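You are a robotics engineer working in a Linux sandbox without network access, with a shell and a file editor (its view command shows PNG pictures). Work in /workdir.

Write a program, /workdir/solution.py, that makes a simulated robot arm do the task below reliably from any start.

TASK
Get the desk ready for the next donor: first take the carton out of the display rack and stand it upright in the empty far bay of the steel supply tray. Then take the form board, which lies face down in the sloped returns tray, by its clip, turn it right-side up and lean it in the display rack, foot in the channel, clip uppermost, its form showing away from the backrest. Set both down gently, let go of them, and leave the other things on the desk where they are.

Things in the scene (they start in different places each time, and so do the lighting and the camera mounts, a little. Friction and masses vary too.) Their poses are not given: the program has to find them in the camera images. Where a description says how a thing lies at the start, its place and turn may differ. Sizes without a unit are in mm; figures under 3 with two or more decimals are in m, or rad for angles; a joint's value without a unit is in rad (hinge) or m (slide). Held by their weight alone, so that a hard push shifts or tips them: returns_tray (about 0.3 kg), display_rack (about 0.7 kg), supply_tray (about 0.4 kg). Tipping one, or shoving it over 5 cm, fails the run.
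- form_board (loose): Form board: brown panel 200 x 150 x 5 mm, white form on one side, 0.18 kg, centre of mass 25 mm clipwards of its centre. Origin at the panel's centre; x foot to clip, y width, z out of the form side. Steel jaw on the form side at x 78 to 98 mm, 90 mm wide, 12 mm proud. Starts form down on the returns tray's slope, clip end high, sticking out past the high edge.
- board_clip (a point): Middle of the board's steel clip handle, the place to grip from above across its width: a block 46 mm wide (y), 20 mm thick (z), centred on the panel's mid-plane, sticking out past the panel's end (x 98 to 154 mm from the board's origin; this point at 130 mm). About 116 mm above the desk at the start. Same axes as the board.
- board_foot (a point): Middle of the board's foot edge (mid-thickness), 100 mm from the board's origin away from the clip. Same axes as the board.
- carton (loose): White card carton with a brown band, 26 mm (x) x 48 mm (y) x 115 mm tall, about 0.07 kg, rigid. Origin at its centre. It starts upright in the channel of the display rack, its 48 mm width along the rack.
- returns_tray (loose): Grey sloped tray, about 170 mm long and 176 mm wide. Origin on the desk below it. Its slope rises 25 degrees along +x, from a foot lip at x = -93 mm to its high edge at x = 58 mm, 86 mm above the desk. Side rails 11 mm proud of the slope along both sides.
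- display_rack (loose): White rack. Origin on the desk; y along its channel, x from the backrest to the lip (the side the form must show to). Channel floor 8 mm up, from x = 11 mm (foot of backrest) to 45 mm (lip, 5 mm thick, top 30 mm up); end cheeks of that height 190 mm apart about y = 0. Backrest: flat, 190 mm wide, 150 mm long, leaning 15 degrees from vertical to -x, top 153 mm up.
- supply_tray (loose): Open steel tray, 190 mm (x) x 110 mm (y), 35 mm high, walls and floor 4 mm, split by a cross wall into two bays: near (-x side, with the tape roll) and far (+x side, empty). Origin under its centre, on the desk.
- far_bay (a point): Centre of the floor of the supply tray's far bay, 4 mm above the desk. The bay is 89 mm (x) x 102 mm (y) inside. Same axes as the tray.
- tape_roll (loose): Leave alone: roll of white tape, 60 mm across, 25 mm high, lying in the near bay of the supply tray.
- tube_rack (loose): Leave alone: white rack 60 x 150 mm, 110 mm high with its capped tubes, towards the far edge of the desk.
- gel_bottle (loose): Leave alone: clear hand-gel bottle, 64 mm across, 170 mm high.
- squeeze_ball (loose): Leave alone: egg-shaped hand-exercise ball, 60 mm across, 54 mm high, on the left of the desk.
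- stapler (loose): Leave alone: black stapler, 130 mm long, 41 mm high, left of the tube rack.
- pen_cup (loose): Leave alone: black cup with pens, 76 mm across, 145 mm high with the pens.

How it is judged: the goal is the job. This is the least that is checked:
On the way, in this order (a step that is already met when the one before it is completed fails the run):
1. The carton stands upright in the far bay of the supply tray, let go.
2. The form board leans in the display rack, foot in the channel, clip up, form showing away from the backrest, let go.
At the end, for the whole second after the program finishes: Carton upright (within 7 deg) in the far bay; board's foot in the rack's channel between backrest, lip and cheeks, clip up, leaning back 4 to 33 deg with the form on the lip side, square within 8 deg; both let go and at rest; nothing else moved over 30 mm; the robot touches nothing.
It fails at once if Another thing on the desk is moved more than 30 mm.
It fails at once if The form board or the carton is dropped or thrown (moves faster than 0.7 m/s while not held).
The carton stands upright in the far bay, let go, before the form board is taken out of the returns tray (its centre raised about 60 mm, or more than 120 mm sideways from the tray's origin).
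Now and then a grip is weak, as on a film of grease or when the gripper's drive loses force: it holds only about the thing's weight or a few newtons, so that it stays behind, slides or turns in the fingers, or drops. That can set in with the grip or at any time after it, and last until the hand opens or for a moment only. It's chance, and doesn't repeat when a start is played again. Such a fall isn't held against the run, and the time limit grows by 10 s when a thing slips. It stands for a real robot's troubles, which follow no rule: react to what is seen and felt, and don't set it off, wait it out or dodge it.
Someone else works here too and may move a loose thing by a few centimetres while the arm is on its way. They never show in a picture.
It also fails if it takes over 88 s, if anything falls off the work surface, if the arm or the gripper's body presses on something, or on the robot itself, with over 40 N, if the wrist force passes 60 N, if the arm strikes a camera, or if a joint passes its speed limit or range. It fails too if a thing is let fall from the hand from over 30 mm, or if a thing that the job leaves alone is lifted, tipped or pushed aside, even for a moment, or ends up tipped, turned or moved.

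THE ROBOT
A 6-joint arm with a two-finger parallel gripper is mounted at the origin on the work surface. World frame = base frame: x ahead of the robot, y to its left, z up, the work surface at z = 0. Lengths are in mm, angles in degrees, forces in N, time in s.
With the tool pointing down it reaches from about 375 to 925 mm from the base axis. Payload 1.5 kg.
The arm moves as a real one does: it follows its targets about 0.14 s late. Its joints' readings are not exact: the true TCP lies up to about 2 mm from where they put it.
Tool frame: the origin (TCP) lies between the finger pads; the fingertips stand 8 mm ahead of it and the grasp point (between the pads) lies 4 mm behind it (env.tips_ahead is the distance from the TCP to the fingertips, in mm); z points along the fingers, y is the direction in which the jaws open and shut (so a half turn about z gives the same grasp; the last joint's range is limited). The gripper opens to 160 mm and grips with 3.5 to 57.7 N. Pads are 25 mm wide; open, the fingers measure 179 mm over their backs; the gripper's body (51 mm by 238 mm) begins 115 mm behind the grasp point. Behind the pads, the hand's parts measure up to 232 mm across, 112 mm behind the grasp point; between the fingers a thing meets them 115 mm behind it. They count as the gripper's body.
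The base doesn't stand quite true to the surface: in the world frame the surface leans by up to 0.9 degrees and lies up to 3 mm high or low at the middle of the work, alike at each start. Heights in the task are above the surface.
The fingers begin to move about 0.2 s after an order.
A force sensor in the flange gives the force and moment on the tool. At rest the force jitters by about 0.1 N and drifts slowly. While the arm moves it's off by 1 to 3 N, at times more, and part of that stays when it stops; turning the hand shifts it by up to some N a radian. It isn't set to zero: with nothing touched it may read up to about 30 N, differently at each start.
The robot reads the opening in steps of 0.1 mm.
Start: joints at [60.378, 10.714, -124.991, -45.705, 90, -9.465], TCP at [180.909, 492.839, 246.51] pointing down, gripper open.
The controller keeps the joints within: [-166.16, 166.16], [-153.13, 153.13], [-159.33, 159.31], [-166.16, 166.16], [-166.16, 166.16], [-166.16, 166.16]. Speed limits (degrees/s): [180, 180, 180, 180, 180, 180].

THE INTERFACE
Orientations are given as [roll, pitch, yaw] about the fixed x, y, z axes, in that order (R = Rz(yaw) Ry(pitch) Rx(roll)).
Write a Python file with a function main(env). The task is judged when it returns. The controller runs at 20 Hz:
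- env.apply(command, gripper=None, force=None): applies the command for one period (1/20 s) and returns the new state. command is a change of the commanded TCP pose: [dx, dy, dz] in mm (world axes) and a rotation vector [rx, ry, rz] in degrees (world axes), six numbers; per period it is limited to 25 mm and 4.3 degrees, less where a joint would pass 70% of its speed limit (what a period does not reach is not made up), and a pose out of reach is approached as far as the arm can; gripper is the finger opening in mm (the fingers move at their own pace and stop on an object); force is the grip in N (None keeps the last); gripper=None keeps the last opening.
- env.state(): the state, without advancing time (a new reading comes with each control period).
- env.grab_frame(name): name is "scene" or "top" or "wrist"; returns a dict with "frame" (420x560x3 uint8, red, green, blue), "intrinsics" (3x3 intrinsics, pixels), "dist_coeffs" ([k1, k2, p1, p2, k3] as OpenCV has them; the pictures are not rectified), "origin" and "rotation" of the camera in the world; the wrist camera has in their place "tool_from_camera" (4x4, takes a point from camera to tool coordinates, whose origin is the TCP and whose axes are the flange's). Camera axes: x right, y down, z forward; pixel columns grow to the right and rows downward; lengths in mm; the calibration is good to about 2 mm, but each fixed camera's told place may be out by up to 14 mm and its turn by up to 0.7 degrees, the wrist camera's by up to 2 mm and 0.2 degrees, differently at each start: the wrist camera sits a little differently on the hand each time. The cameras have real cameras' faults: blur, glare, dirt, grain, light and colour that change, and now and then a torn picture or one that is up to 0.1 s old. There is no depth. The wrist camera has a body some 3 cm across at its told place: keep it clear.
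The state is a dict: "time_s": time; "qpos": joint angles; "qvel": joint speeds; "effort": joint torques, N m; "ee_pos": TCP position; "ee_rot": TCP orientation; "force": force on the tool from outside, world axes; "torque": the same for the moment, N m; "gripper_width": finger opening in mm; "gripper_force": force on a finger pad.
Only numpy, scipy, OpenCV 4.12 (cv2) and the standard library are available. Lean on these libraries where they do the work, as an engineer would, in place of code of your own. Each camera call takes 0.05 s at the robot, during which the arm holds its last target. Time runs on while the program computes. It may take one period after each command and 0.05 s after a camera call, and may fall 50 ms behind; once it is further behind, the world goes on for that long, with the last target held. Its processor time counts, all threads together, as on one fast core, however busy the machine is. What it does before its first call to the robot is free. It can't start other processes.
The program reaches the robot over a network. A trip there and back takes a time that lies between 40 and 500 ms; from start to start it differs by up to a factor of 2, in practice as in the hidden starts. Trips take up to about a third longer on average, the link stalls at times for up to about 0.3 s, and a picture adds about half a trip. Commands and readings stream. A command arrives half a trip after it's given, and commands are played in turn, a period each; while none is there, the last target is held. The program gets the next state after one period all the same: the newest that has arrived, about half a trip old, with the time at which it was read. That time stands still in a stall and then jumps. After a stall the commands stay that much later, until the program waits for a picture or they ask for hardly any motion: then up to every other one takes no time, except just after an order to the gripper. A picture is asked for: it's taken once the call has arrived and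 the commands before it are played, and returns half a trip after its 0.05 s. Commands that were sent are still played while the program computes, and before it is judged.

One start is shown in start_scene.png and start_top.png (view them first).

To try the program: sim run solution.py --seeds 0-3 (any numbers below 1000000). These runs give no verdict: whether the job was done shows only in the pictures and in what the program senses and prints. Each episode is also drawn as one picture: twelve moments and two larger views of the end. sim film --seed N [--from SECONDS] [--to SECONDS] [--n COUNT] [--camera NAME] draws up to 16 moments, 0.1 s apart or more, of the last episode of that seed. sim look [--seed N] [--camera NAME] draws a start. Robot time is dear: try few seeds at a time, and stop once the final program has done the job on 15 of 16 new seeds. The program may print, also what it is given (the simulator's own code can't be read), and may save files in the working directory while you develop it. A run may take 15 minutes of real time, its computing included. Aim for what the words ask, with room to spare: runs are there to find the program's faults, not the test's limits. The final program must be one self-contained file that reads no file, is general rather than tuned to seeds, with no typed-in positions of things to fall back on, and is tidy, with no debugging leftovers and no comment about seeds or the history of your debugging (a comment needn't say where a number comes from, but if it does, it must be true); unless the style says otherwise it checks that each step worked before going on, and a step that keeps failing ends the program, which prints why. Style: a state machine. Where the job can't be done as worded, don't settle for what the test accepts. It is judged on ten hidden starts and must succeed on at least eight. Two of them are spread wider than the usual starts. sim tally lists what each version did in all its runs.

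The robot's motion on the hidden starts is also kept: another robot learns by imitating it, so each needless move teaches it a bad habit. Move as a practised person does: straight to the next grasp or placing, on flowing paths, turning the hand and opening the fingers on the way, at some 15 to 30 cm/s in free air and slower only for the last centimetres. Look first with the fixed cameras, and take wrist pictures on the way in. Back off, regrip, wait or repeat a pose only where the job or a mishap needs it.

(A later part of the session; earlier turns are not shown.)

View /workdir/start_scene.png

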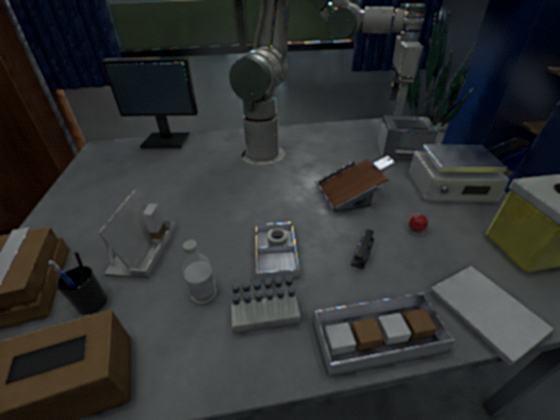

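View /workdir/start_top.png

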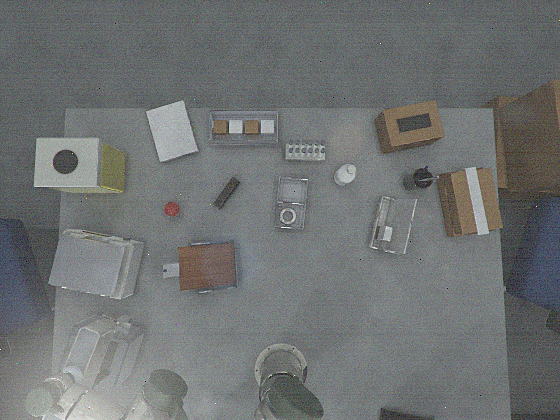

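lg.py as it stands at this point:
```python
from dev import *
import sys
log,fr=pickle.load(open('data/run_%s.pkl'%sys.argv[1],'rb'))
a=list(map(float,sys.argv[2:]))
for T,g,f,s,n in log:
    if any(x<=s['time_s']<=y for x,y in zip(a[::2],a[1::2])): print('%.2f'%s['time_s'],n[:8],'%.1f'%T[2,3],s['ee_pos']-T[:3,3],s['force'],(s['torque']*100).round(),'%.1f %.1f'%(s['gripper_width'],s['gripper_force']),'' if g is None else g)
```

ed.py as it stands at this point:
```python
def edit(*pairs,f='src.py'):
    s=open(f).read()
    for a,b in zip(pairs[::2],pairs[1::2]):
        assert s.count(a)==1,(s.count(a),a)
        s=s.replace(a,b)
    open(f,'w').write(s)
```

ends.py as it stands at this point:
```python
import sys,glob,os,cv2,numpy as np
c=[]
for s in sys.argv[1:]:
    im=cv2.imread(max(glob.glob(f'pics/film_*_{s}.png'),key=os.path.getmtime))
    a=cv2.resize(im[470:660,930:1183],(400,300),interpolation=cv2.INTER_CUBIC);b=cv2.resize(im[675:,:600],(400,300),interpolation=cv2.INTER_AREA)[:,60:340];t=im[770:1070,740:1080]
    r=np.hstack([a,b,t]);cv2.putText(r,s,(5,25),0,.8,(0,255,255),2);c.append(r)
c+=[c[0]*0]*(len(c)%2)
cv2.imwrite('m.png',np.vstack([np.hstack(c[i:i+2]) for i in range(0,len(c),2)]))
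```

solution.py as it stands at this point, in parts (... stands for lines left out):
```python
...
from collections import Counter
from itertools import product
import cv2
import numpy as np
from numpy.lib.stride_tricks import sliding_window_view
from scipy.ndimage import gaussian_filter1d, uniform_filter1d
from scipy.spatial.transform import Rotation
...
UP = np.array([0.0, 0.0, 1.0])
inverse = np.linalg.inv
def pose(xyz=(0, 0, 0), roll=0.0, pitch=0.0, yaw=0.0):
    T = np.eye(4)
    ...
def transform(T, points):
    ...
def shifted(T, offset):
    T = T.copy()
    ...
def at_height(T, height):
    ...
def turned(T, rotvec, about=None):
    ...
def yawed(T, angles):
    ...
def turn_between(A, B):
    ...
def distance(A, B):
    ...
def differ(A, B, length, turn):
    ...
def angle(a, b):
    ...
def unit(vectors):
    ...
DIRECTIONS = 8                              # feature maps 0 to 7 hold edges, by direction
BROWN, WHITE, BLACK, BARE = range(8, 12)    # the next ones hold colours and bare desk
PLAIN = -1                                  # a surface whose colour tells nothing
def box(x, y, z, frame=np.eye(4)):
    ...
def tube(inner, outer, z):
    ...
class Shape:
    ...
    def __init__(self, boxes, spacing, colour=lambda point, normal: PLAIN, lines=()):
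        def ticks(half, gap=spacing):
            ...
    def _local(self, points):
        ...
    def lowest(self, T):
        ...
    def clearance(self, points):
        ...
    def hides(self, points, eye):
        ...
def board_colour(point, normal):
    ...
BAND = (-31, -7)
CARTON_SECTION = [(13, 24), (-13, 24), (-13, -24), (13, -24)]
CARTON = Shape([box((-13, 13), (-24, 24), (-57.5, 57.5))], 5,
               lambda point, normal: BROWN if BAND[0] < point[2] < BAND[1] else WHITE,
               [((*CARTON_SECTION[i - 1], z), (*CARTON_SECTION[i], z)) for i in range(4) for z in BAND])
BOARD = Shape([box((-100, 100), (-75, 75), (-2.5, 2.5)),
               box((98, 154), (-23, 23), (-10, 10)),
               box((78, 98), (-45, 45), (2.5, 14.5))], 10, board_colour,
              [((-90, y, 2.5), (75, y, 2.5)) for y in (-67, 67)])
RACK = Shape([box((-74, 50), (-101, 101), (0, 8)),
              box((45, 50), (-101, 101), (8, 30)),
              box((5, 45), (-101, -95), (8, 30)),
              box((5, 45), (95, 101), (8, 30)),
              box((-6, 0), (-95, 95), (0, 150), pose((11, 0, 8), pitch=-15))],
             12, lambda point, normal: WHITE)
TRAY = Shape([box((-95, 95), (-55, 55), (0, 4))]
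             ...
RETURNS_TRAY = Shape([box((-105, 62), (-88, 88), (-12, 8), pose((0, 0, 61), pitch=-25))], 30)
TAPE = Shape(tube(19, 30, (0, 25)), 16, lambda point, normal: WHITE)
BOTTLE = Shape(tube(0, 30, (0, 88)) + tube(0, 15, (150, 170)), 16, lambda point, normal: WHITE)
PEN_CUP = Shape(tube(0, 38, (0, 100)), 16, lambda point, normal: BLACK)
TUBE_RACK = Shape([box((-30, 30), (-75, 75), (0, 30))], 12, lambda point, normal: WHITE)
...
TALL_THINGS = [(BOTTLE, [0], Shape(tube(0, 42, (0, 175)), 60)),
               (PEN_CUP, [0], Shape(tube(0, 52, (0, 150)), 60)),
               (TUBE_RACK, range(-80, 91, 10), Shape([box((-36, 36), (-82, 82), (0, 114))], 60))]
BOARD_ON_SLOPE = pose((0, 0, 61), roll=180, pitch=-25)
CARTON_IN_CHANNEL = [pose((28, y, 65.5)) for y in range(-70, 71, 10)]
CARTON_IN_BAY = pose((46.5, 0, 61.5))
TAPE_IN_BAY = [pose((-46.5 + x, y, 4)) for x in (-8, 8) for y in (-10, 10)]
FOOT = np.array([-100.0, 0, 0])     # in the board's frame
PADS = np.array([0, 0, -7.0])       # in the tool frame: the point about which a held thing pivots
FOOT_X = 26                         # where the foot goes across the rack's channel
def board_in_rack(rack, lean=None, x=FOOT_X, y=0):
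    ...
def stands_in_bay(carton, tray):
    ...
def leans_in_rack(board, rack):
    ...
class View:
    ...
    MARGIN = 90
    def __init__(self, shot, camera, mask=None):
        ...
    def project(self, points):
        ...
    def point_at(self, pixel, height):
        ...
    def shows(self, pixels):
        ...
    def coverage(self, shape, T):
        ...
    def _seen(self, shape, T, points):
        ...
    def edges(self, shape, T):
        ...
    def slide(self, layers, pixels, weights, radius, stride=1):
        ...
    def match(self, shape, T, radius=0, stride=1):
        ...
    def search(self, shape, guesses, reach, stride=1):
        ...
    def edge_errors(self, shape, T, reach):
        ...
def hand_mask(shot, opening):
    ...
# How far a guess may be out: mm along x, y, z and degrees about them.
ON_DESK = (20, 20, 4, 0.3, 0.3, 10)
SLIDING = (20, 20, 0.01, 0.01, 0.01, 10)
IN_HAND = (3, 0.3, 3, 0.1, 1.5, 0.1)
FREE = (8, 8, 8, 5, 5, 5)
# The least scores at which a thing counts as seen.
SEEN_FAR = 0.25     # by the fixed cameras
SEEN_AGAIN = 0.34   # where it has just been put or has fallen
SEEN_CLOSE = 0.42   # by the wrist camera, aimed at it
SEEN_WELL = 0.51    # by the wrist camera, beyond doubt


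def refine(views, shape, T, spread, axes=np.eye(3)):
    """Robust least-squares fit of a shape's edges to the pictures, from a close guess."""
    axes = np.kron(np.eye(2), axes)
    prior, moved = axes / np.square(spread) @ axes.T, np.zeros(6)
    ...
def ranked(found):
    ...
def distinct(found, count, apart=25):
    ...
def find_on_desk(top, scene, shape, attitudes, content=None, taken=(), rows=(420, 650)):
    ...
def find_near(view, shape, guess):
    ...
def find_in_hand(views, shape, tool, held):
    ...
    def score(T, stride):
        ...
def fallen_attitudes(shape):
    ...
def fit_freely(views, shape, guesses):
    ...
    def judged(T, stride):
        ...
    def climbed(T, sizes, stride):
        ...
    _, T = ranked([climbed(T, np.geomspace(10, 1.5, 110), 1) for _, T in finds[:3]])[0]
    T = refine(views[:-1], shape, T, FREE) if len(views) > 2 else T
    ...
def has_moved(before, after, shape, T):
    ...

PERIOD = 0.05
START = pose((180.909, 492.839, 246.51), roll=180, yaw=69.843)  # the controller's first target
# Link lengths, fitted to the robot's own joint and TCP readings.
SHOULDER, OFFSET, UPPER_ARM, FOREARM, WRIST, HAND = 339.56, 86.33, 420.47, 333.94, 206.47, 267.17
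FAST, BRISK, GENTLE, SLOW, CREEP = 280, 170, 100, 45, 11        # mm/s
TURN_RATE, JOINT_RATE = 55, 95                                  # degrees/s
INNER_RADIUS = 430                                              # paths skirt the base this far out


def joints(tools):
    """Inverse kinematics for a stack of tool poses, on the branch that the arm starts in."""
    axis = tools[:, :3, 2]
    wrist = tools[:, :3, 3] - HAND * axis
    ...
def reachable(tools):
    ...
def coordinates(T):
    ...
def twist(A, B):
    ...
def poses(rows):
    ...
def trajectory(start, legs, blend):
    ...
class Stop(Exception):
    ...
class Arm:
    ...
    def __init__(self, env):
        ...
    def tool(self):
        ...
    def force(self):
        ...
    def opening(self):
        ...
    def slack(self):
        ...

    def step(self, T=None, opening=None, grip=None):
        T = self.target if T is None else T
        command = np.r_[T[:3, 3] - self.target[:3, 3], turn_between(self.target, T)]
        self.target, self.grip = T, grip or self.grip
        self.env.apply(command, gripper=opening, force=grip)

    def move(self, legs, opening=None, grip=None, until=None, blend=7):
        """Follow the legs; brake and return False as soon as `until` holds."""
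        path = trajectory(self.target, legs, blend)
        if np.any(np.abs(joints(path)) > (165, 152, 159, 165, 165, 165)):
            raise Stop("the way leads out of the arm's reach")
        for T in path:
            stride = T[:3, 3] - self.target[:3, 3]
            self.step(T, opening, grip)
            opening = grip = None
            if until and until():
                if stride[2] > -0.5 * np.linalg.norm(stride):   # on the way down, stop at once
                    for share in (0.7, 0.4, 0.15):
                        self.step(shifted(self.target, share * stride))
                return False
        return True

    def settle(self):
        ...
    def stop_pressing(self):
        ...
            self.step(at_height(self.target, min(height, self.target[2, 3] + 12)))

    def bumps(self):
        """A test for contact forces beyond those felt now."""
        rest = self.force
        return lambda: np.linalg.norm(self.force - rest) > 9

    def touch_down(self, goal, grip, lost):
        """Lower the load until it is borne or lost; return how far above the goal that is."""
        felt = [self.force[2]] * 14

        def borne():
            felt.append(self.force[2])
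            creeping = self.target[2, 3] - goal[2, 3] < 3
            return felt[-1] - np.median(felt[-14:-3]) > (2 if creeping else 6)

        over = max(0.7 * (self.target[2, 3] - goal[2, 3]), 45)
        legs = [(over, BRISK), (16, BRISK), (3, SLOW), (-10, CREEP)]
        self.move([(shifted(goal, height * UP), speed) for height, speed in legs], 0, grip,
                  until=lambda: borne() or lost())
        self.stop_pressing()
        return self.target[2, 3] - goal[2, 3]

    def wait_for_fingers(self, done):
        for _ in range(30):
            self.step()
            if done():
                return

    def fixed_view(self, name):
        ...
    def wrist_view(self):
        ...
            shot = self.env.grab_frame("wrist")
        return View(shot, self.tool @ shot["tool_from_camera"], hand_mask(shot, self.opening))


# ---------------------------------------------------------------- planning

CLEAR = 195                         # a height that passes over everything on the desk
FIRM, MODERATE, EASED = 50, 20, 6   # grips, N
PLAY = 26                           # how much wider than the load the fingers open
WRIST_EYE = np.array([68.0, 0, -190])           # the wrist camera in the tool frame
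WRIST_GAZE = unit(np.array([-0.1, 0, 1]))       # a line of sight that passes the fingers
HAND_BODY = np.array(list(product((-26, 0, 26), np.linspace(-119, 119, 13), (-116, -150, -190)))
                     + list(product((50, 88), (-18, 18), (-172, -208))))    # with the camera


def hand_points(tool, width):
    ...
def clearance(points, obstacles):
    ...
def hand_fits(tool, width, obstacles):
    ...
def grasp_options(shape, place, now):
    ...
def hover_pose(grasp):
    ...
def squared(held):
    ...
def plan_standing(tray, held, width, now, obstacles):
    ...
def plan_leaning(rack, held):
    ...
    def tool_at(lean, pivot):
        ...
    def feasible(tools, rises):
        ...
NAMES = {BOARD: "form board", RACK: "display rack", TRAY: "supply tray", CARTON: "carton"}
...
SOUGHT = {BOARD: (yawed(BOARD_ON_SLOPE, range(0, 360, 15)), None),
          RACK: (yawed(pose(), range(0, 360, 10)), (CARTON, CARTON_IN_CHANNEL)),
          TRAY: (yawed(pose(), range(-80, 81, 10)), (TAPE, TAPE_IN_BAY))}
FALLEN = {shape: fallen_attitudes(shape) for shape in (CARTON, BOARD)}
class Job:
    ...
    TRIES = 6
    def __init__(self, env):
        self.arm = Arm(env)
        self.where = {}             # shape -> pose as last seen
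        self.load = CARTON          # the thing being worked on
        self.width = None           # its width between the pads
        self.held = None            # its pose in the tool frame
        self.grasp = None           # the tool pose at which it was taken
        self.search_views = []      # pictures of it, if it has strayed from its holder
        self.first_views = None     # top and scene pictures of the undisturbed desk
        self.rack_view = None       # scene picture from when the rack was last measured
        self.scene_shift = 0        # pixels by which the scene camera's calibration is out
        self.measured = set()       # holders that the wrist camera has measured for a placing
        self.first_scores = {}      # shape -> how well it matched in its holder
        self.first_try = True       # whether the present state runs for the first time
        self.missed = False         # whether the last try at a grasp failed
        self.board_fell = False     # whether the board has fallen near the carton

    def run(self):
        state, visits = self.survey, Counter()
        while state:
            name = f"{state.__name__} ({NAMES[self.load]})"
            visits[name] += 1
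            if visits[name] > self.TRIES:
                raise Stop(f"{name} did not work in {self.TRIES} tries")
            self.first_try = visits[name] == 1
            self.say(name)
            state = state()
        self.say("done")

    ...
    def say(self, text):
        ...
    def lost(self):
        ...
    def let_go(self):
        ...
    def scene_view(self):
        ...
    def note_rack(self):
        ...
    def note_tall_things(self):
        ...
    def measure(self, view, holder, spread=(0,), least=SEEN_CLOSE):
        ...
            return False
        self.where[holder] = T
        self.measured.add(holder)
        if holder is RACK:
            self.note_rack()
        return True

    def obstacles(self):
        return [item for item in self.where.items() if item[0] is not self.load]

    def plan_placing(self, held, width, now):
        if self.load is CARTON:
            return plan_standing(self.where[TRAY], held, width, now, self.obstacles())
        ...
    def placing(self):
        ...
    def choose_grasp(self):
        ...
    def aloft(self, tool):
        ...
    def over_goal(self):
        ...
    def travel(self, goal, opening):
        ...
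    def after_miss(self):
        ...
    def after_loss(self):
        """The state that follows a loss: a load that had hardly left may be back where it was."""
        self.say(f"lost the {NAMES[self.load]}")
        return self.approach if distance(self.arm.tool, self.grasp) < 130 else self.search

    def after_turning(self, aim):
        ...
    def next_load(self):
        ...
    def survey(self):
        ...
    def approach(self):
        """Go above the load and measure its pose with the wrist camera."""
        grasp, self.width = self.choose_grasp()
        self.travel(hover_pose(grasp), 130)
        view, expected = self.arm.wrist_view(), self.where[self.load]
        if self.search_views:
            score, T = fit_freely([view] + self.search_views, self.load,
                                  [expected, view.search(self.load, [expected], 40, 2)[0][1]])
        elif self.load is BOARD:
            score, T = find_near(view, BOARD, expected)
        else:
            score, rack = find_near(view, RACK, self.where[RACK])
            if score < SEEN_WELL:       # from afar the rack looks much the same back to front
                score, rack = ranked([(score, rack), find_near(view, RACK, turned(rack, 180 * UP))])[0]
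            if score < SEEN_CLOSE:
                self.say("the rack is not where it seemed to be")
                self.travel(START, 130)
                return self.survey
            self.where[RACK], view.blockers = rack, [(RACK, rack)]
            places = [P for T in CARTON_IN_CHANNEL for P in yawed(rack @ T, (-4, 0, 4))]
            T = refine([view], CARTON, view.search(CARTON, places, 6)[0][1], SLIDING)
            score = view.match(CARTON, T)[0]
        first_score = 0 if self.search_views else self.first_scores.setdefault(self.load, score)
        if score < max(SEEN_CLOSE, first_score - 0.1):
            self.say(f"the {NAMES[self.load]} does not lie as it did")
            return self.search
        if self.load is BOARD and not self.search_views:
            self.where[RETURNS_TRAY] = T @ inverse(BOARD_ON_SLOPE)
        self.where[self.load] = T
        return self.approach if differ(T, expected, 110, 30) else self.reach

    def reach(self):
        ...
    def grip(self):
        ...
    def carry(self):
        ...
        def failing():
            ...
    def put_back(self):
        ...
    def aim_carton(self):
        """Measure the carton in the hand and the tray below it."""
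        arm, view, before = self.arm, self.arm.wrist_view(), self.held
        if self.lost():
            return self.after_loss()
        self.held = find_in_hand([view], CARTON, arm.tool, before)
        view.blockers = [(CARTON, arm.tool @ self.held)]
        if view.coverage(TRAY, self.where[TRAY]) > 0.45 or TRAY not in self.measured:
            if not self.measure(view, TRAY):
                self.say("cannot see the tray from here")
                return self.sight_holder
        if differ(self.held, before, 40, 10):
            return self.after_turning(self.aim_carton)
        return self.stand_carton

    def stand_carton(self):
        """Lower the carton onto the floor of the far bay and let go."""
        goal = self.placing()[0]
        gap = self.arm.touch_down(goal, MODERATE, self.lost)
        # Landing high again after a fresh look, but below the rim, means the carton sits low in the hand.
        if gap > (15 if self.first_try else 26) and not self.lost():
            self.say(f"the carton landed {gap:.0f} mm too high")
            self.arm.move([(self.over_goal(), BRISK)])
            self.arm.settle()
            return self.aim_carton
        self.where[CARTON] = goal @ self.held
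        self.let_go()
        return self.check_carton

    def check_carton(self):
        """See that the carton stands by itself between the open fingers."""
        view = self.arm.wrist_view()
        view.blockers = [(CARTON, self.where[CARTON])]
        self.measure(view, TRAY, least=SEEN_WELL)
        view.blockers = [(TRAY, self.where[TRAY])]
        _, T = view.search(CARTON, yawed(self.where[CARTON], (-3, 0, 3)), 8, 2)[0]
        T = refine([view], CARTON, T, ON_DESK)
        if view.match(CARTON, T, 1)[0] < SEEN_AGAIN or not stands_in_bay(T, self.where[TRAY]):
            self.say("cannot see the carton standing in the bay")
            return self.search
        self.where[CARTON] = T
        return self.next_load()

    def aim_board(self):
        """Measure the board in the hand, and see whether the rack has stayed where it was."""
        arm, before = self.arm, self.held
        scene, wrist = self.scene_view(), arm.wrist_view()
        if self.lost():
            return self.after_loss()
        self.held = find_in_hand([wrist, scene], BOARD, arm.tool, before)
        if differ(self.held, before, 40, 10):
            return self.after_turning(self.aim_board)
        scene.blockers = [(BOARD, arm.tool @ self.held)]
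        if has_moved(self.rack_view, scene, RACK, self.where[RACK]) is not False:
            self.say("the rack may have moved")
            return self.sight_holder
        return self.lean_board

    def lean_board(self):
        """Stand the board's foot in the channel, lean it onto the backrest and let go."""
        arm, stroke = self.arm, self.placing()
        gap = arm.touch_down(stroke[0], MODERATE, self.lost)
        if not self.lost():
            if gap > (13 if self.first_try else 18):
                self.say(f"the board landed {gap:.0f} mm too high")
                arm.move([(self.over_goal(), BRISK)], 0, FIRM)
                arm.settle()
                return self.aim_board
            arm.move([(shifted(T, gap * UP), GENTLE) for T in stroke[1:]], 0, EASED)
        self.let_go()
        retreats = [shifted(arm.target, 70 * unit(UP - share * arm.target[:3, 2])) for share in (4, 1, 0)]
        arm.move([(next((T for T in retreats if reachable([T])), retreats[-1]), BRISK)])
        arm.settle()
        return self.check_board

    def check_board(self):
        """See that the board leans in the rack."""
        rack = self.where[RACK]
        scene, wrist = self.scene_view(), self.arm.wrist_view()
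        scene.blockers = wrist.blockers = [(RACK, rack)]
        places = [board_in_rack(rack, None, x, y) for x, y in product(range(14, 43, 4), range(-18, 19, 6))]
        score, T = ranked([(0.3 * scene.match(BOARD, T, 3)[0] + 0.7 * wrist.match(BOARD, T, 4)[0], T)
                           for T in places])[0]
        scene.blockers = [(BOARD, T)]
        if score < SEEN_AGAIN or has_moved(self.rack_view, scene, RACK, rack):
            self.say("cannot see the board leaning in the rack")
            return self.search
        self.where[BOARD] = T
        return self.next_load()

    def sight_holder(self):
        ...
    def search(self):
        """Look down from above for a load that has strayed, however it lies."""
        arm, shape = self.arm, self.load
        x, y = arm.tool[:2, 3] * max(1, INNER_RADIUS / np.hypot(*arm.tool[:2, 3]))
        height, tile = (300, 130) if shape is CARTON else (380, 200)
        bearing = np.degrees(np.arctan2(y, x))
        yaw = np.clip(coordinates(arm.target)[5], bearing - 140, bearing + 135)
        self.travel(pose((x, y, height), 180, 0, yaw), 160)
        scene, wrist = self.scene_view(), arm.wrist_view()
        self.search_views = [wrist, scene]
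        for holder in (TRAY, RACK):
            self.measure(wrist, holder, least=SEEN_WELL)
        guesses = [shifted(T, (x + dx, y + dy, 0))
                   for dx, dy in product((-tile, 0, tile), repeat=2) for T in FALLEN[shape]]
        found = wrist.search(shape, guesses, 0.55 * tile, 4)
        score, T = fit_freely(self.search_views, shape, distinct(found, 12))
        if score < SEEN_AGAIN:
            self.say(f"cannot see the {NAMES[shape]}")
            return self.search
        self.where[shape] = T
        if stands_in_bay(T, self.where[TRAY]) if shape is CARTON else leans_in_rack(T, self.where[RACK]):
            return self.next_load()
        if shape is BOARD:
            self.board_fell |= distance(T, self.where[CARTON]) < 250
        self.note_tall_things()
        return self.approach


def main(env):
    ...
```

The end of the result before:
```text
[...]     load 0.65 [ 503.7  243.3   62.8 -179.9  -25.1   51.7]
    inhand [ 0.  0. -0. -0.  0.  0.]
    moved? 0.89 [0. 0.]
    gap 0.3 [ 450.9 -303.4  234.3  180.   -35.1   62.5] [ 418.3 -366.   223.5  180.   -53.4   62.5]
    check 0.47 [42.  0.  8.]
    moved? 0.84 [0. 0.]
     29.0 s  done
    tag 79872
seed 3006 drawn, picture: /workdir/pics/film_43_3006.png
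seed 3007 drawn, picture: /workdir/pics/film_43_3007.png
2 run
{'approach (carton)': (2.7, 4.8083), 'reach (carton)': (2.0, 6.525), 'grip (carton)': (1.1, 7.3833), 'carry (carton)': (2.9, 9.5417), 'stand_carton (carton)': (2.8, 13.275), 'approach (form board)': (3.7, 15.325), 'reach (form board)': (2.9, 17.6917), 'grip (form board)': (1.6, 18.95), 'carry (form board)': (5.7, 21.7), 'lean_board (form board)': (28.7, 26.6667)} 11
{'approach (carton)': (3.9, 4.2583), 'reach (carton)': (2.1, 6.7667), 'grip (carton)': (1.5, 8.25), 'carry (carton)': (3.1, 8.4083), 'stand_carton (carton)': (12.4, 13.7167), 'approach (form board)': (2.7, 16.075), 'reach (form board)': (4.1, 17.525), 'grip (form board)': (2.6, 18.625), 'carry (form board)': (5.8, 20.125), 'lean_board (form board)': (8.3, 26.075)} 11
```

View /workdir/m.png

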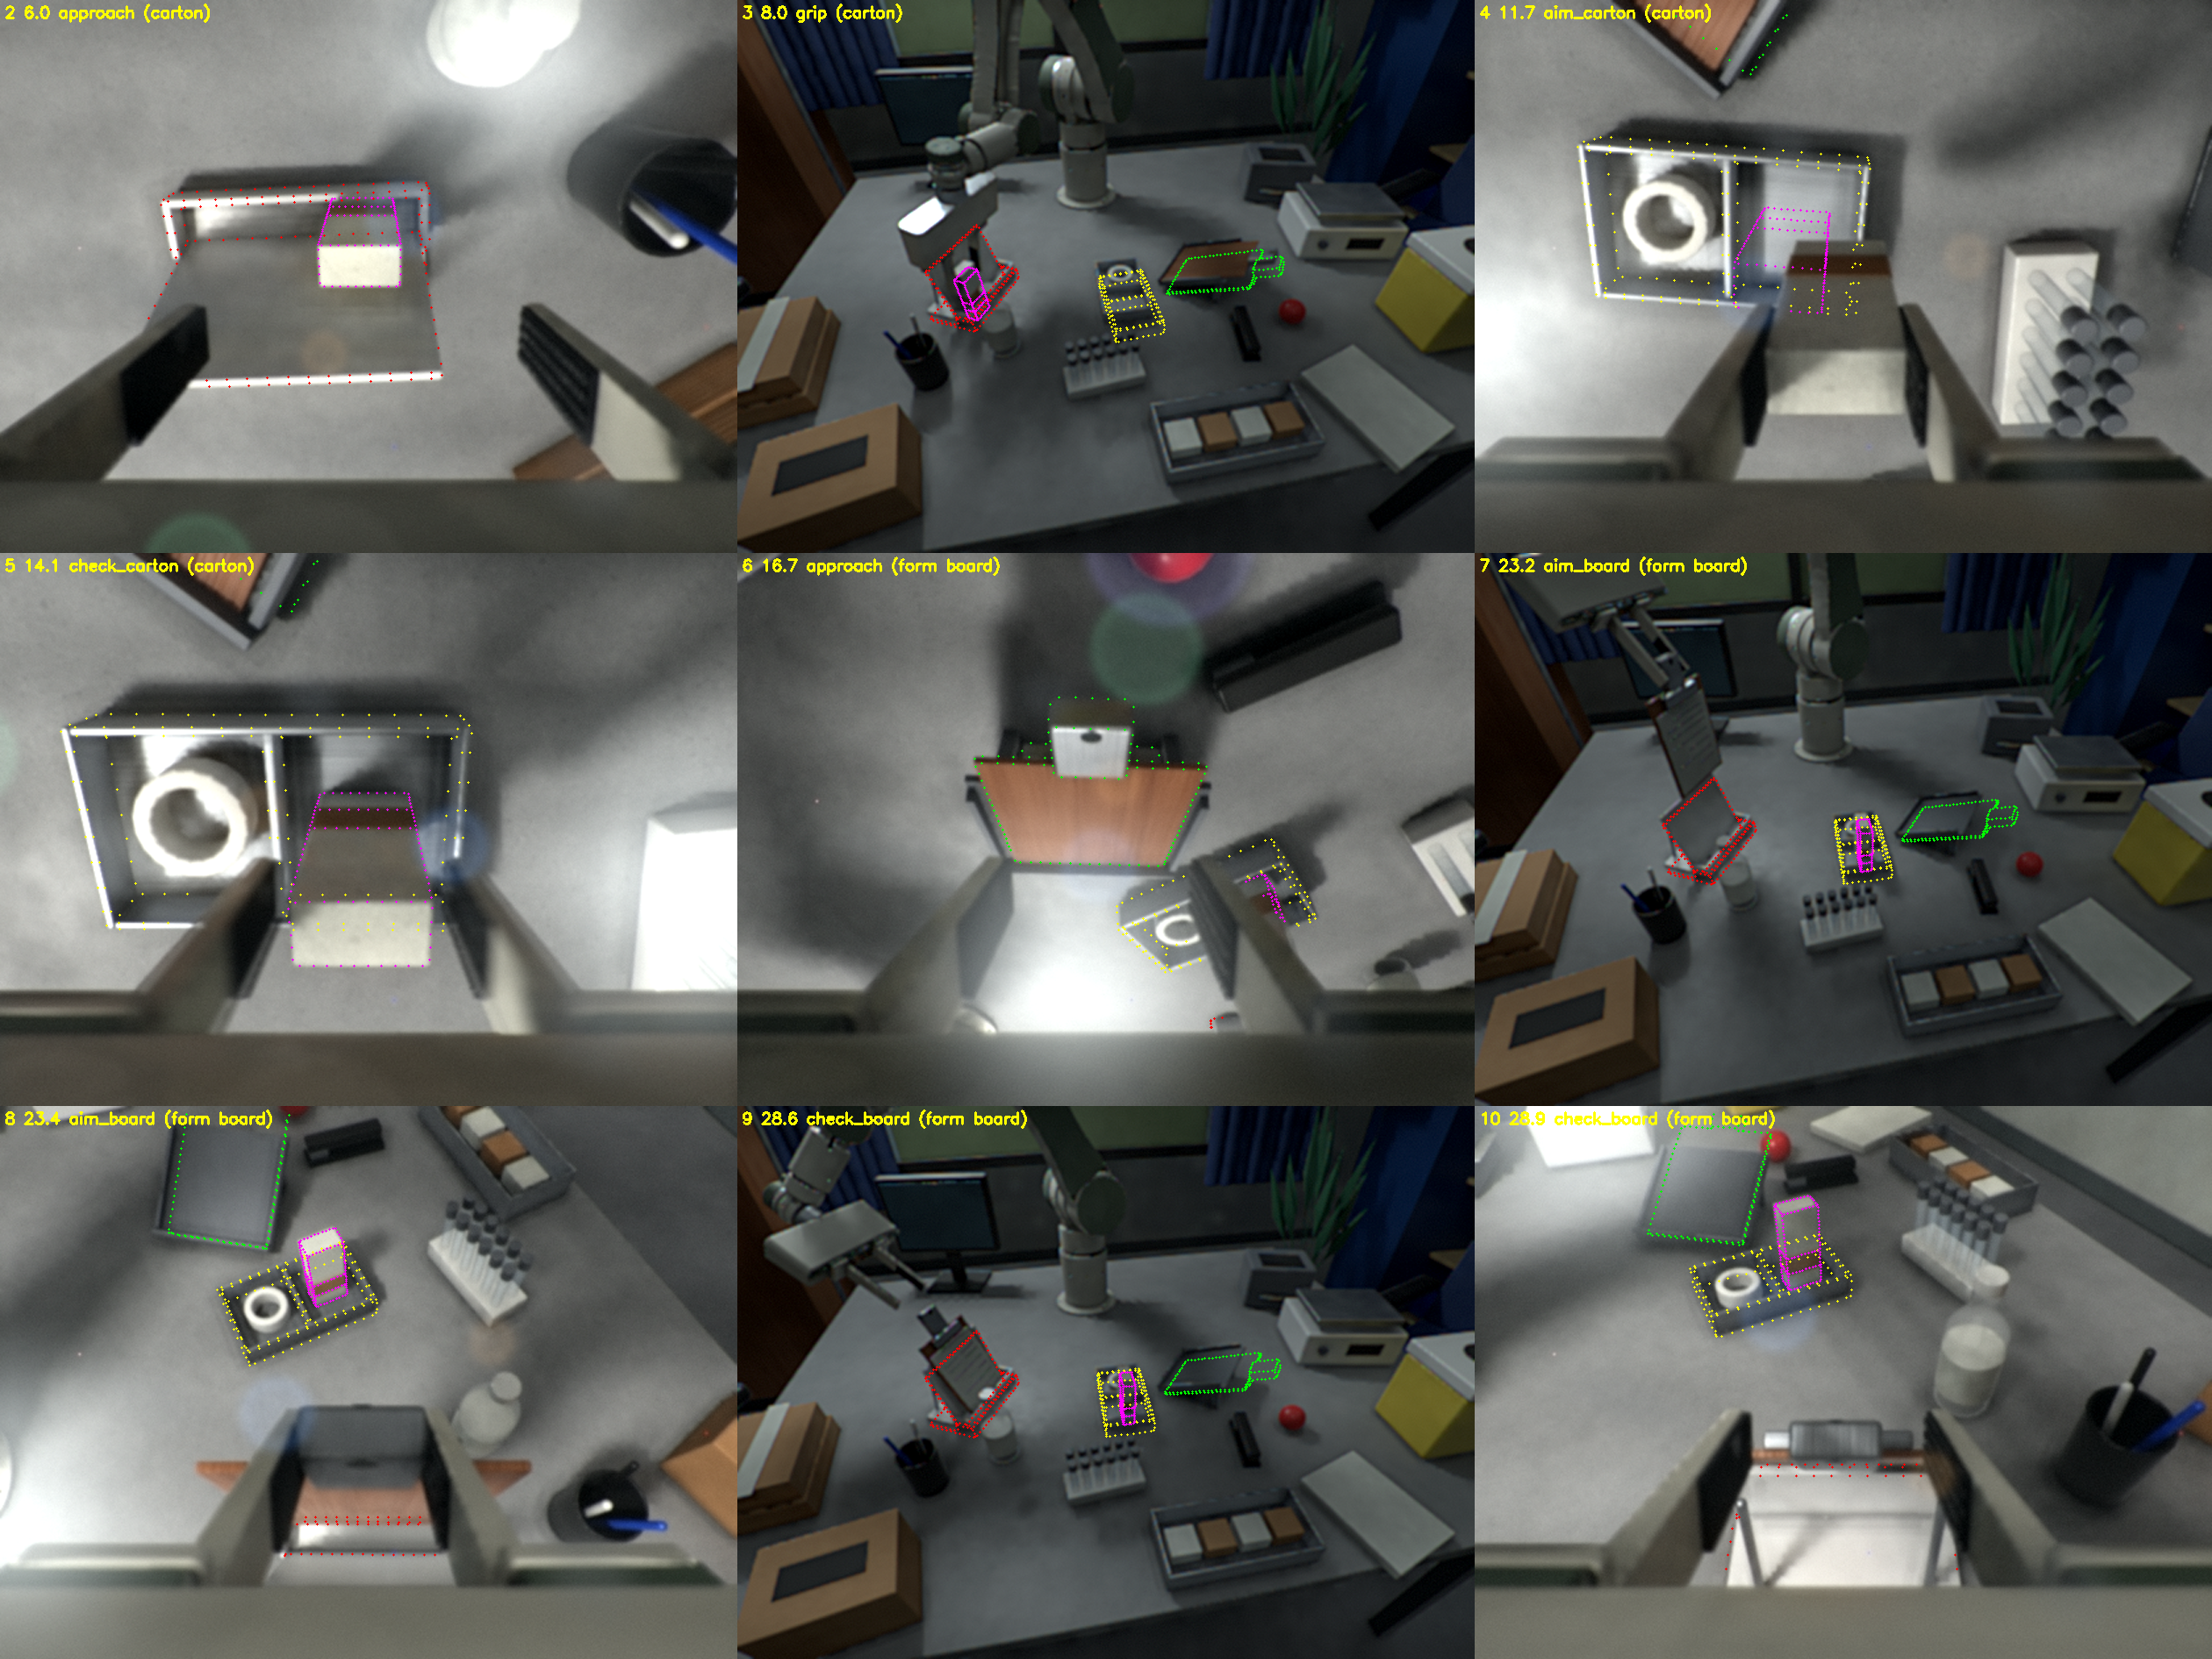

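```bash
cd /workdir; python3 lg.py 04483 25.9 28.3 | cut -c1-105; python3 lg.py 79872 13.3 14 25.7 26.4 | cut -c1-105
```

```text
25.91 lean_boa 231.1 [ 0.4 -0.7  6.7] [-0.4  3.1 -6.6] [-102.   42.   10.] 45.9 20.0 
25.97 lean_boa 230.5 [ 0.3 -0.6  5.9] [ 0.4  3.2 -6.6] [-102.   42.   10.] 45.9 20.0 
25.99 lean_boa 230.0 [ 0.3 -0.6  5.9] [ 0.3  3.1 -6.8] [-101.   43.   11.] 45.9 20.0 
26.07 lean_boa 229.4 [ 0.2 -0.4  5.2] [ 0.2  2.7 -6.9] [-101.   43.    9.] 45.9 20.0 
26.12 lean_boa 228.9 [ 0.2 -0.4  5.1] [-0.3  2.4 -7. ] [-101.   43.    9.] 45.9 20.0 
26.17 lean_boa 228.3 [ 0.2 -0.4  5. ] [-0.2  2.1 -6.9] [-102.   43.    9.] 45.9 20.0 
26.17 lean_boa 227.8 [ 0.2 -0.4  5.6] [-0.2  2.1 -6.9] [-102.   43.    9.] 45.9 20.0 
26.17 lean_boa 227.2 [ 0.2 -0.4  6.1] [-0.2  2.1 -6.9] [-102.   43.    9.] 45.9 20.0 
26.17 lean_boa 226.7 [ 0.2 -0.4  6.7] [-0.2  2.1 -6.9] [-102.   43.    9.] 45.9 20.0 
26.37 lean_boa 226.1 [ 0.7 -0.7  5.5] [-2.   3.1  0.9] [16. 49. 39.] 45.9 20.0 
26.42 lean_boa 232.1 [ 1.  -1.1 -0.5] [-3.3  4.1  5.3] [96. 72. 55.] 45.9 20.0 
26.47 lean_boa 232.1 [ 1.4 -1.1 -0.5] [-5.1  5.3 11.9] [211. 100.  80.] 45.9 19.9 0
26.52 lean_boa 232.1 [ 1.8 -0.7 -0.6] [-5.7  5.3 15. ] [268. 114.  91.] 45.9 19.9 
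26.57 lean_boa 232.1 [ 2.5  0.3 -0.6] [-6.5  5.6 19.2] [327. 123. 108.] 45.9 20.0 
26.62 lean_boa 232.0 [ 3.4  2.  -0.5] [-6.5  5.7 19.4] [327. 118. 104.] 45.9 20.0 
26.67 lean_boa 231.9 [ 4.4  4.4 -0.5] [-7.1  5.6 22.6] [369. 122. 115.] 45.9 20.0 
26.72 lean_boa 231.7 [ 5.3  7.2 -0.7] [-3.1  0.7  8.6] [69. 47. 35.] 46.0 6.0 
26.77 lean_boa 231.5 [ 6.6 13.  -1.1] [2.2 2.9 1.4] [  3. -42. -26.] 46.0 6.0 
26.82 lean_boa 231.1 [ 6.  18.7 -0.7] [-0.   2.6 -4.7] [-84.   7.   8.] 46.0 6.0 
26.86 lean_boa 230.7 [ 6.4 24.   0. ] [-0.1  2.9 -5.7] [-91.  27.   9.] 46.0 6.0 
26.92 lean_boa 230.1 [ 6.6 28.8  0.9] [-0.6  4.  -7.2] [-96.  45.  12.] 46.0 6.0 
26.97 lean_boa 229.5 [ 7.5 32.6  2.1] [-0.4  3.9 -5.5] [-74.  47.  16.] 46.0 6.0 
27.02 lean_boa 228.7 [ 8.6 35.1  3.3] [-0.4  3.2 -5.9] [-80.  39.  13.] 46.0 6.0 
27.07 lean_boa 227.8 [ 9.2 37.   4.3] [-1.1  3.6 -5.6] [-72.  45.  20.] 46.0 6.0 
27.10 lean_boa 226.8 [ 9.9 39.5  5.2] [-0.8  4.4 -4.9] [-65.  47.  22.] 46.0 6.0 
27.16 lean_boa 225.8 [10.  39.7  6. ] [-1.6  4.4 -3.8] [-67.  46.  22.] 46.0 6.0 
27.20 lean_boa 224.7 [10.1 40.2  6.7] [-0.8  3.3 -3.8] [-72.  46.  21.] 46.0 6.0 
27.26 lean_boa 223.8 [ 9.7 38.2  7. ] [-0.8  3.5 -3.2] [-76.  47.  22.] 46.0 6.0 
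27.32 lean_boa 223.0 [ 9.  35.2  7.1] [-0.1  2.8 -3.7] [-80.  47.  23.] 46.0 6.0 
27.37 lean_boa 222.4 [ 8.4 32.5  6.9] [-1.2  2.5 -4.9] [-84.  46.  23.] 46.0 6.0 
27.41 lean_boa 221.9 [ 7.8 30.   6.7] [-0.4  3.3 -4. ] [-85.  44.  22.] 46.0 6.0 
27.47 lean_boa 221.7 [ 6.6 25.2  5.8] [-0.2  3.4 -4.1] [-89.  45.  22.] 46.0 6.0 
27.51 lean_boa 221.6 [ 5.7 21.6  5. ] [-0.2  3.6 -4.3] [-93.  46.  22.] 46.0 6.0 
27.56 lean_boa 221.6 [ 4.5 16.9  3.8] [ 0.5  3.6 -4.8] [-97.  44.  23.] 46.0 6.0 
27.62 lean_boa 221.6 [ 3.3 11.8  2.4] [-0.6  2.7 -4.5] [-103.   45.   21.] 46.0 6.0 72
27.67 lean_boa 221.6 [2.3 7.9 1.2] [-0.3  2.  -4.6] [-106.   43.   19.] 46.0 6.0 
27.69 lean_boa 221.6 [1.9 6.2 0.6] [ 0.   2.5 -5.3] [-108.   43.   20.] 46.0 6.0 
27.77 lean_boa 221.6 [ 0.9  2.2 -0.7] [-1.3  2.9 -4.3] [-111.   41.   19.] 46.0 6.0 
27.82 lean_boa 221.6 [ 0.4  0.5 -1.4] [-0.7  2.4 -5.1] [-115.   40.   18.] 46.0 6.0 
27.86 lean_boa 221.6 [ 0.1 -0.1 -1.6] [-0.8  2.6 -5.2] [-124.   40.   14.] 46.0 6.0 
27.91 lean_boa 221.6 [-0.  -0.2 -1.5] [-0.3  2.5 -5.7] [-125.   38.   12.] 46.0 6.0 
27.97 lean_boa 221.6 [ 0.  0. -1.] [-0.2  3.1 -5.7] [-122.   37.   11.] 46.0 6.0 
28.02 lean_boa 221.6 [ 0.1  0.1 -0.6] [-0.8  3.1 -5. ] [-119.   38.   11.] 46.0 6.0 
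28.07 lean_boa 221.6 [ 0.   0.1 -0.5] [-0.   3.4 -4.9] [-112.   47.   11.] 46.7 0.2 
28.11 lean_boa 221.6 [-0.   0.3 -0.5] [-0.2  3.5 -4.9] [-106.   43.    8.] 51.6 0.0 
28.17 lean_boa 221.8 [ 0.1  0.7 -0.6] [-0.1  3.3 -5. ] [-105.   42.    8.] 61.6 0.0 
28.22 lean_boa 222.7 [ 0.3  1.4 -1.4] [-0.2  3.2 -4.7] [-106.   43.    9.] 68.3 0.0 
28.26 lean_boa 224.5 [ 0.7  2.8 -3.1] [-0.6  3.  -4.8] [-107.   45.   11.] 70.5 0.0 
13.32 stand_ca 89.4 [0.4 0.1 4. ] [-0.8 -0.6 -3.2] [24. -2.  1.] 47.8 20.0 
13.37 stand_ca 88.8 [0.4 0.1 3.6] [-0.9 -0.7 -3.5] [23.  0. -1.] 47.8 20.0 
13.43 stand_ca 88.3 [0.4 0.1 3.3] [-1.3 -0.5 -3.6] [23. -1.  1.] 47.8 20.0 
13.47 stand_ca 87.7 [0.5 0.  3.3] [-1.1 -0.4 -3.2] [22. -0.  1.] 47.8 20.0 
13.52 stand_ca 87.2 [0.4 0.  3.1] [-0.7 -0.5 -3.1] [22. -1.  1.] 47.8 20.0 
13.57 stand_ca 86.6 [ 0.4 -0.   3. ] [-3.6  0.9  1.7] [22. 56. -8.] 47.8 20.0 
13.62 stand_ca 90.1 [ 0.9 -0.1 -0.5] [-3.2  0.1  2.1] [12. 55. -8.] 47.8 20.0 
13.67 stand_ca 90.1 [ 1.3 -0.3 -0.5] [-4.3  0.4  5.8] [  3.  93. -11.] 47.8 20.0 74
13.72 stand_ca 90.1 [ 1.8 -0.4 -0.5] [-4.4  0.2  8.7] [ -4. 109. -14.] 47.8 20.0 
13.77 stand_ca 90.1 [ 1.9 -0.5 -0.5] [-2.  -0.3  3.5] [-0. 26. -1.] 47.8 20.0 
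13.82 stand_ca 90.1 [ 1.1 -0.3 -0.5] [-0.6 -0.8 -2.4] [ 14. -12.   4.] 47.8 20.0 
13.88 stand_ca 90.1 [ 0.4 -0.2 -0.5] [-1.1 -1.  -3. ] [18. -2. -0.] 47.8 20.0 
13.92 stand_ca 90.1 [ 0.2 -0.  -0.4] [-0.7 -0.6 -3.2] [23. -1.  0.] 48.1 0.1 
13.97 stand_ca 90.1 [ 0.1 -0.1 -0.3] [-1.1 -0.8 -2.7] [20. -1.  1.] 54.8 0.0 
25.73 lean_boa 232.3 [ 0.2 -0.2  3.2] [-1.7 -0.2 -6. ] [-89.  46.  -1.] 45.9 20.0 
25.77 lean_boa 231.7 [ 0.2 -0.2  3.2] [-1.7 -0.5 -5.9] [-90.  46.  -1.] 45.9 20.0 
25.83 lean_boa 231.2 [ 0.2 -0.2  3.1] [-3.  -0.6 -4.4] [-69.  53.   8.] 45.9 20.0 
25.88 lean_boa 230.6 [ 0.5 -0.3  3.6] [-2.1 -0.  -2.6] [-49.  37.  10.] 45.9 20.0 
25.93 lean_boa 234.7 [ 1.  -0.6 -0.6] [-2.8  0.  -0.8] [-22.  28.  14.] 45.9 20.0 
25.98 lean_boa 234.7 [ 1.4 -0.6 -0.7] [-3.6  0.5  0.9] [ 5. 23. 21.] 45.9 20.0 0
26.02 lean_boa 234.6 [ 2.1 -0.1 -0.8] [-3.8  0.6  3.4] [41. 19. 29.] 45.9 20.0 
26.07 lean_boa 234.6 [ 3.   1.  -0.8] [-3.8  0.6  4.5] [57. 13. 27.] 46.0 6.0 
26.12 lean_boa 234.5 [ 3.9  3.  -0.8] [-1.  -1.1 -0.8] [-51. -23. -20.] 46.0 6.0 
26.18 lean_boa 234.4 [ 4.3  6.1 -0.6] [-1.5 -0.9 -3.3] [-77.  -9. -11.] 46.0 6.0 
26.23 lean_boa 234.2 [ 5.4  9.4 -0.3] [-1.3 -0.2 -3.4] [-75.  -3.  -9.] 46.0 6.0 
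26.28 lean_boa 234.0 [ 6.4 12.8  0.2] [-1.3 -0.4 -4.3] [-79.   9.  -8.] 46.0 6.0 
26.33 lean_boa 233.6 [ 7.6 16.   0.7] [-1.3  0.  -4.1] [-79.  26.  -3.] 46.0 6.0 
26.38 lean_boa 233.1 [ 9.1 18.9  1.1] [-1.4  0.3 -4.4] [-81.  24.  -5.] 46.0 6.0
```

```bash
cd /workdir; python3 - <<'E'
from ed import edit
s=open('src.py').read()
a=s.index('    def touch_down');b=s.index('    def wait_for_fingers')
s=s[:a]+'''    def touch_down(self, goal, lost):
        """Lower the load until it is borne or lost; return how far above the goal that is.

        The grip is eased for the last millimetres, so that the pads slide rather than press.
        """
        over = max(0.7 * (self.target[2, 3] - goal[2, 3]), 45)
        legs = [(over, BRISK), (16, BRISK), (3, SLOW), (-10, CREEP)]
        felt = [self.force[2]] * 14
        for T in self.path([(shifted(goal, height * UP), speed) for height, speed in legs]):
            height = T[2, 3] - goal[2, 3]
            grip = EASED if height < 7 else MODERATE
            self.step(T, *(() if grip == self.grip else (0, grip)))
            felt.append(self.force[2])
            if lost() or felt[-1] - np.median(felt[-14:-3]) > (2 if height < 3 else 6):
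                break
        self.stop_pressing()
        return self.target[2, 3] - goal[2, 3]

'''+s[b:]
open('src.py','w').write(s)
edit('''    def move(self, legs, opening=None, grip=None, until=None, blend=7):
        """Follow the legs; brake and return False as soon as `until` holds."""
        path =''','''    def path(self, legs, blend=7):
        path =''','''        for T in path:
''','''        return path

    def move(self, legs, opening=None, grip=None, until=None, blend=7):
        """Follow the legs; brake and return False as soon as `until` holds."""
        for T in self.path(legs, blend):
''',"FIRM, MODERATE, EASED = 50, 20, 6   # grips, N\n","",
"INNER_RADIUS = 430 ","FIRM, MODERATE, EASED = 50, 20, 6                               # grips, N\nINNER_RADIUS = 430 ",
"goal, MODERATE, self.lost","goal, self.lost","stroke[0], MODERATE, self.lost","stroke[0], self.lost",
'''too high")
            self.arm.move([(self.over_goal(), BRISK)])''','''too high")
            self.arm.move([(self.over_goal(), BRISK)], 0, MODERATE)''',
'''        state, visits = self.survey, Counter()
''','''        state, previous, visits = self.survey, None, Counter()
''','''            self.first_try = visits[name] == 1
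''','''            self.first_try, self.repeated, previous = visits[name] == 1, name == previous, name
''','''        self.missed = False         #''','''        self.repeated = False       # whether it follows itself, as when a doubtful picture is retaken
        self.missed = False         #''',
'''in the rack")
            return self.search''','''in the rack")
            return self.search if self.repeated else self.check_board''',
'''in the bay")
            return self.search''','''in the bay")
            return self.search if self.repeated else self.check_carton''',
'''may have moved")
            return self.sight_holder''','''may have moved")
            return self.sight_holder if self.repeated else self.aim_board''',
'''from here")
                return self.sight_holder''','''from here")
                return self.sight_holder if self.repeated else self.aim_carton''',
'''as it did")
            return self.search''','''as it did")
            return self.search if self.repeated else self.approach''',
'''seemed to be")
''','''seemed to be")
                if not self.repeated:
                    return self.approach
''',
'''        return self.approach if distance(self.arm.tool, self.grasp) < 130 else self.search
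''','''        if distance(self.arm.tool, self.grasp) < 130:
            return self.approach
        self.where[self.load] = self.arm.tool @ self.held
        return self.search
''','''        x, y = arm.tool[:2, 3] * max(1, INNER_RADIUS / np.hypot(*arm.tool[:2, 3]))
''','''        last_seen = self.where[shape][:2, 3]
        x, y = unit(last_seen) * np.clip(np.hypot(*last_seen), INNER_RADIUS, 780)
''','''        score, T = fit_freely(self.search_views, shape, distinct(found, 12))
''','''        score, T = fit_freely(self.search_views, shape, self.likely_places() + distinct(found, 12))
''','''        if score < SEEN_AGAIN:
            self.say(f"cannot see the {NAMES[shape]}")''','''        if score < SEEN_ASTRAY:
            self.say(f"cannot see the {NAMES[shape]}")''',"put or has fallen","put","SEEN_WELL = ","SEEN_ASTRAY = 0.46  # at any place and attitude\nSEEN_WELL = ",
'''    def obstacles(self):''','''    def likely_places(self):
        """The load's poses in the holder that it comes from and in the one that it goes to."""
        rack = self.where[RACK]
        if self.load is CARTON:
            return (yawed(self.where[TRAY] @ CARTON_IN_BAY, (0, 90))
                    + [rack @ T for T in CARTON_IN_CHANNEL[1::3]])
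        return ([board_in_rack(rack, None, x) for x in (16, 29, 42)]
                + [self.where[RETURNS_TRAY] @ BOARD_ON_SLOPE])

    def obstacles(self):''')
E
. ./inj.sh; mkinj drop_carton.py carton 14 "56,None" 5; cat >> drop_carton.py <<'E'
Job.check_board=lambda self: self.search
E
sim run drop_carton.py --seeds 3007,3004 | grep -Ev '(reach|grip|carry|aim_[a-z]*) \('; python3 ends.py 3007 3004
```

View /workdir/m.png

```text
seed 3007: ran (16.17 s, 5.66 s of it while the program computed)
  peaks (forces smoothed over 0.04 s; joint_speed as a share of its limit): {'wrist_N': 1.93, 'joint_speed': 0.25}
  printed:
      0.0 s  survey (carton)
    form board 0.6 [518.3 244.3  61.  180.  -25.   54. ]
    display rack 0.42 [ 452.1 -318.8   -0.     0.     0.    60. ]
    supply tray 0.52 [541.5  30.2   0.    0.    0.    3. ]
      1.7 s  approach (carton)
    rack 0.57 [ 438.3 -327.9    1.    -0.    -0.    62.4]
    load 0.61 [ 495.1 -326.4   66.6   -0.    -0.    60.3]
    shift 0.37 [6. 2.]
    INJECT
      9.6 s  the grip gave way
      9.6 s  lost the carton
      9.6 s  search (carton)
    supply tray 0.31 0.06 [509.3  23.3   0.2  -0.    0.   -2.8]
    display rack 0.56 1.0 [ 438.7 -327.7    0.4   -0.1   -0.1   62.4]
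    shift 0.41 [ 3. -1.]
    found 0.57 [ 570.8 -370.4   59.8  103.3   13.7   68.3]
     14.8 s  approach (carton)
    stopped the carton lies where the hand cannot take it
    tag 79872
seed 3004: ran (46.11 s, 12.18 s of it while the program computed)
  peaks (forces smoothed over 0.04 s; joint_speed as a share of its limit): {'wrist_N': 10.81, 'joint_speed': 0.45}
  printed:
      0.0 s  survey (carton)
    form board 0.65 [ 511.6 -364.4   61.   180.   -25.    48. ]
    display rack 0.44 [524.5 193.8  -0.    0.    0.   63. ]
    supply tray 0.53 [491.  -46.8   0.    0.    0.    0. ]
      1.8 s  approach (carton)
    rack 0.53 [512.1 184.3   0.9   0.1   0.1  64.7]
    load 0.49 [485.7 229.2  66.5   0.1   0.1  66.5]
    shift 0.42 [ 4. -2.]
    INJECT
      7.9 s  the grip gave way
      7.9 s  lost the carton
      7.9 s  search (carton)
    supply tray 0.57 0.73 [478.6 -37.8   0.7   0.1   0.   -0.8]
    display rack 0.5 1.0 [511.1 185.5   1.8   0.1   0.3  64.3]
    found 0.58 [481.3 226.9  69.2  -0.5   1.8  67.3]
     14.6 s  approach (carton)
    load 0.56 [482.5 228.1  75.6   0.1   2.4  68.1]
    inhand [ 1.9  0.1 -6.7  0.  -2.1 -0. ]
    supply tray 0.67 0.83 [477.  -39.    0.5   0.1   0.1  -0.8]
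     21.6 s  stand_carton (carton)
    gap 3.6
     23.3 s  check_carton (carton)
    supply tray 0.6 0.87 [477.4 -42.6   0.8   0.3   0.1  -0.9]
    check 0.55 [-0.1  0.6  2.9 -0.  -0.2  0.6]
     23.5 s  approach (form board)
    load 0.71 [ 498.6 -376.4   60.8 -180.   -25.3   47.7]
     28.0 s  the grip gave way
     28.0 s  put_back (form board)
    inhand [-0.  0. -0.  0.  0. -0.]
    moved? 0.83 [0. 0.]
     33.8 s  lean_board (form board)
    gap -2.0 [ 524.7  209.9  233.4 -179.9  -34.9   64.7] [ 494.6  146.3  222.9 -179.8  -53.2   64.6]
     39.0 s  <lambda> (form board)
     39.0 s  search (form board)
    supply tray 0.36 0.1 [469.4 -29.5   0.7   0.3   0.1   4. ]
    display rack 0.0 0.0 [484.1 156.3   0.9   0.1   0.1  39.2]
    found 0.52 [ 874.1 -445.4   54.1 -172.2  -22.8 -172.6]
     44.7 s  approach (form board)
    stopped the form board lies where the hand cannot take it
    tag 90100
seed 3004 drawn, picture: /workdir/pics/film_45_3004.png
seed 3007 drawn, picture: /workdir/pics/film_45_3007.png
2 run
```

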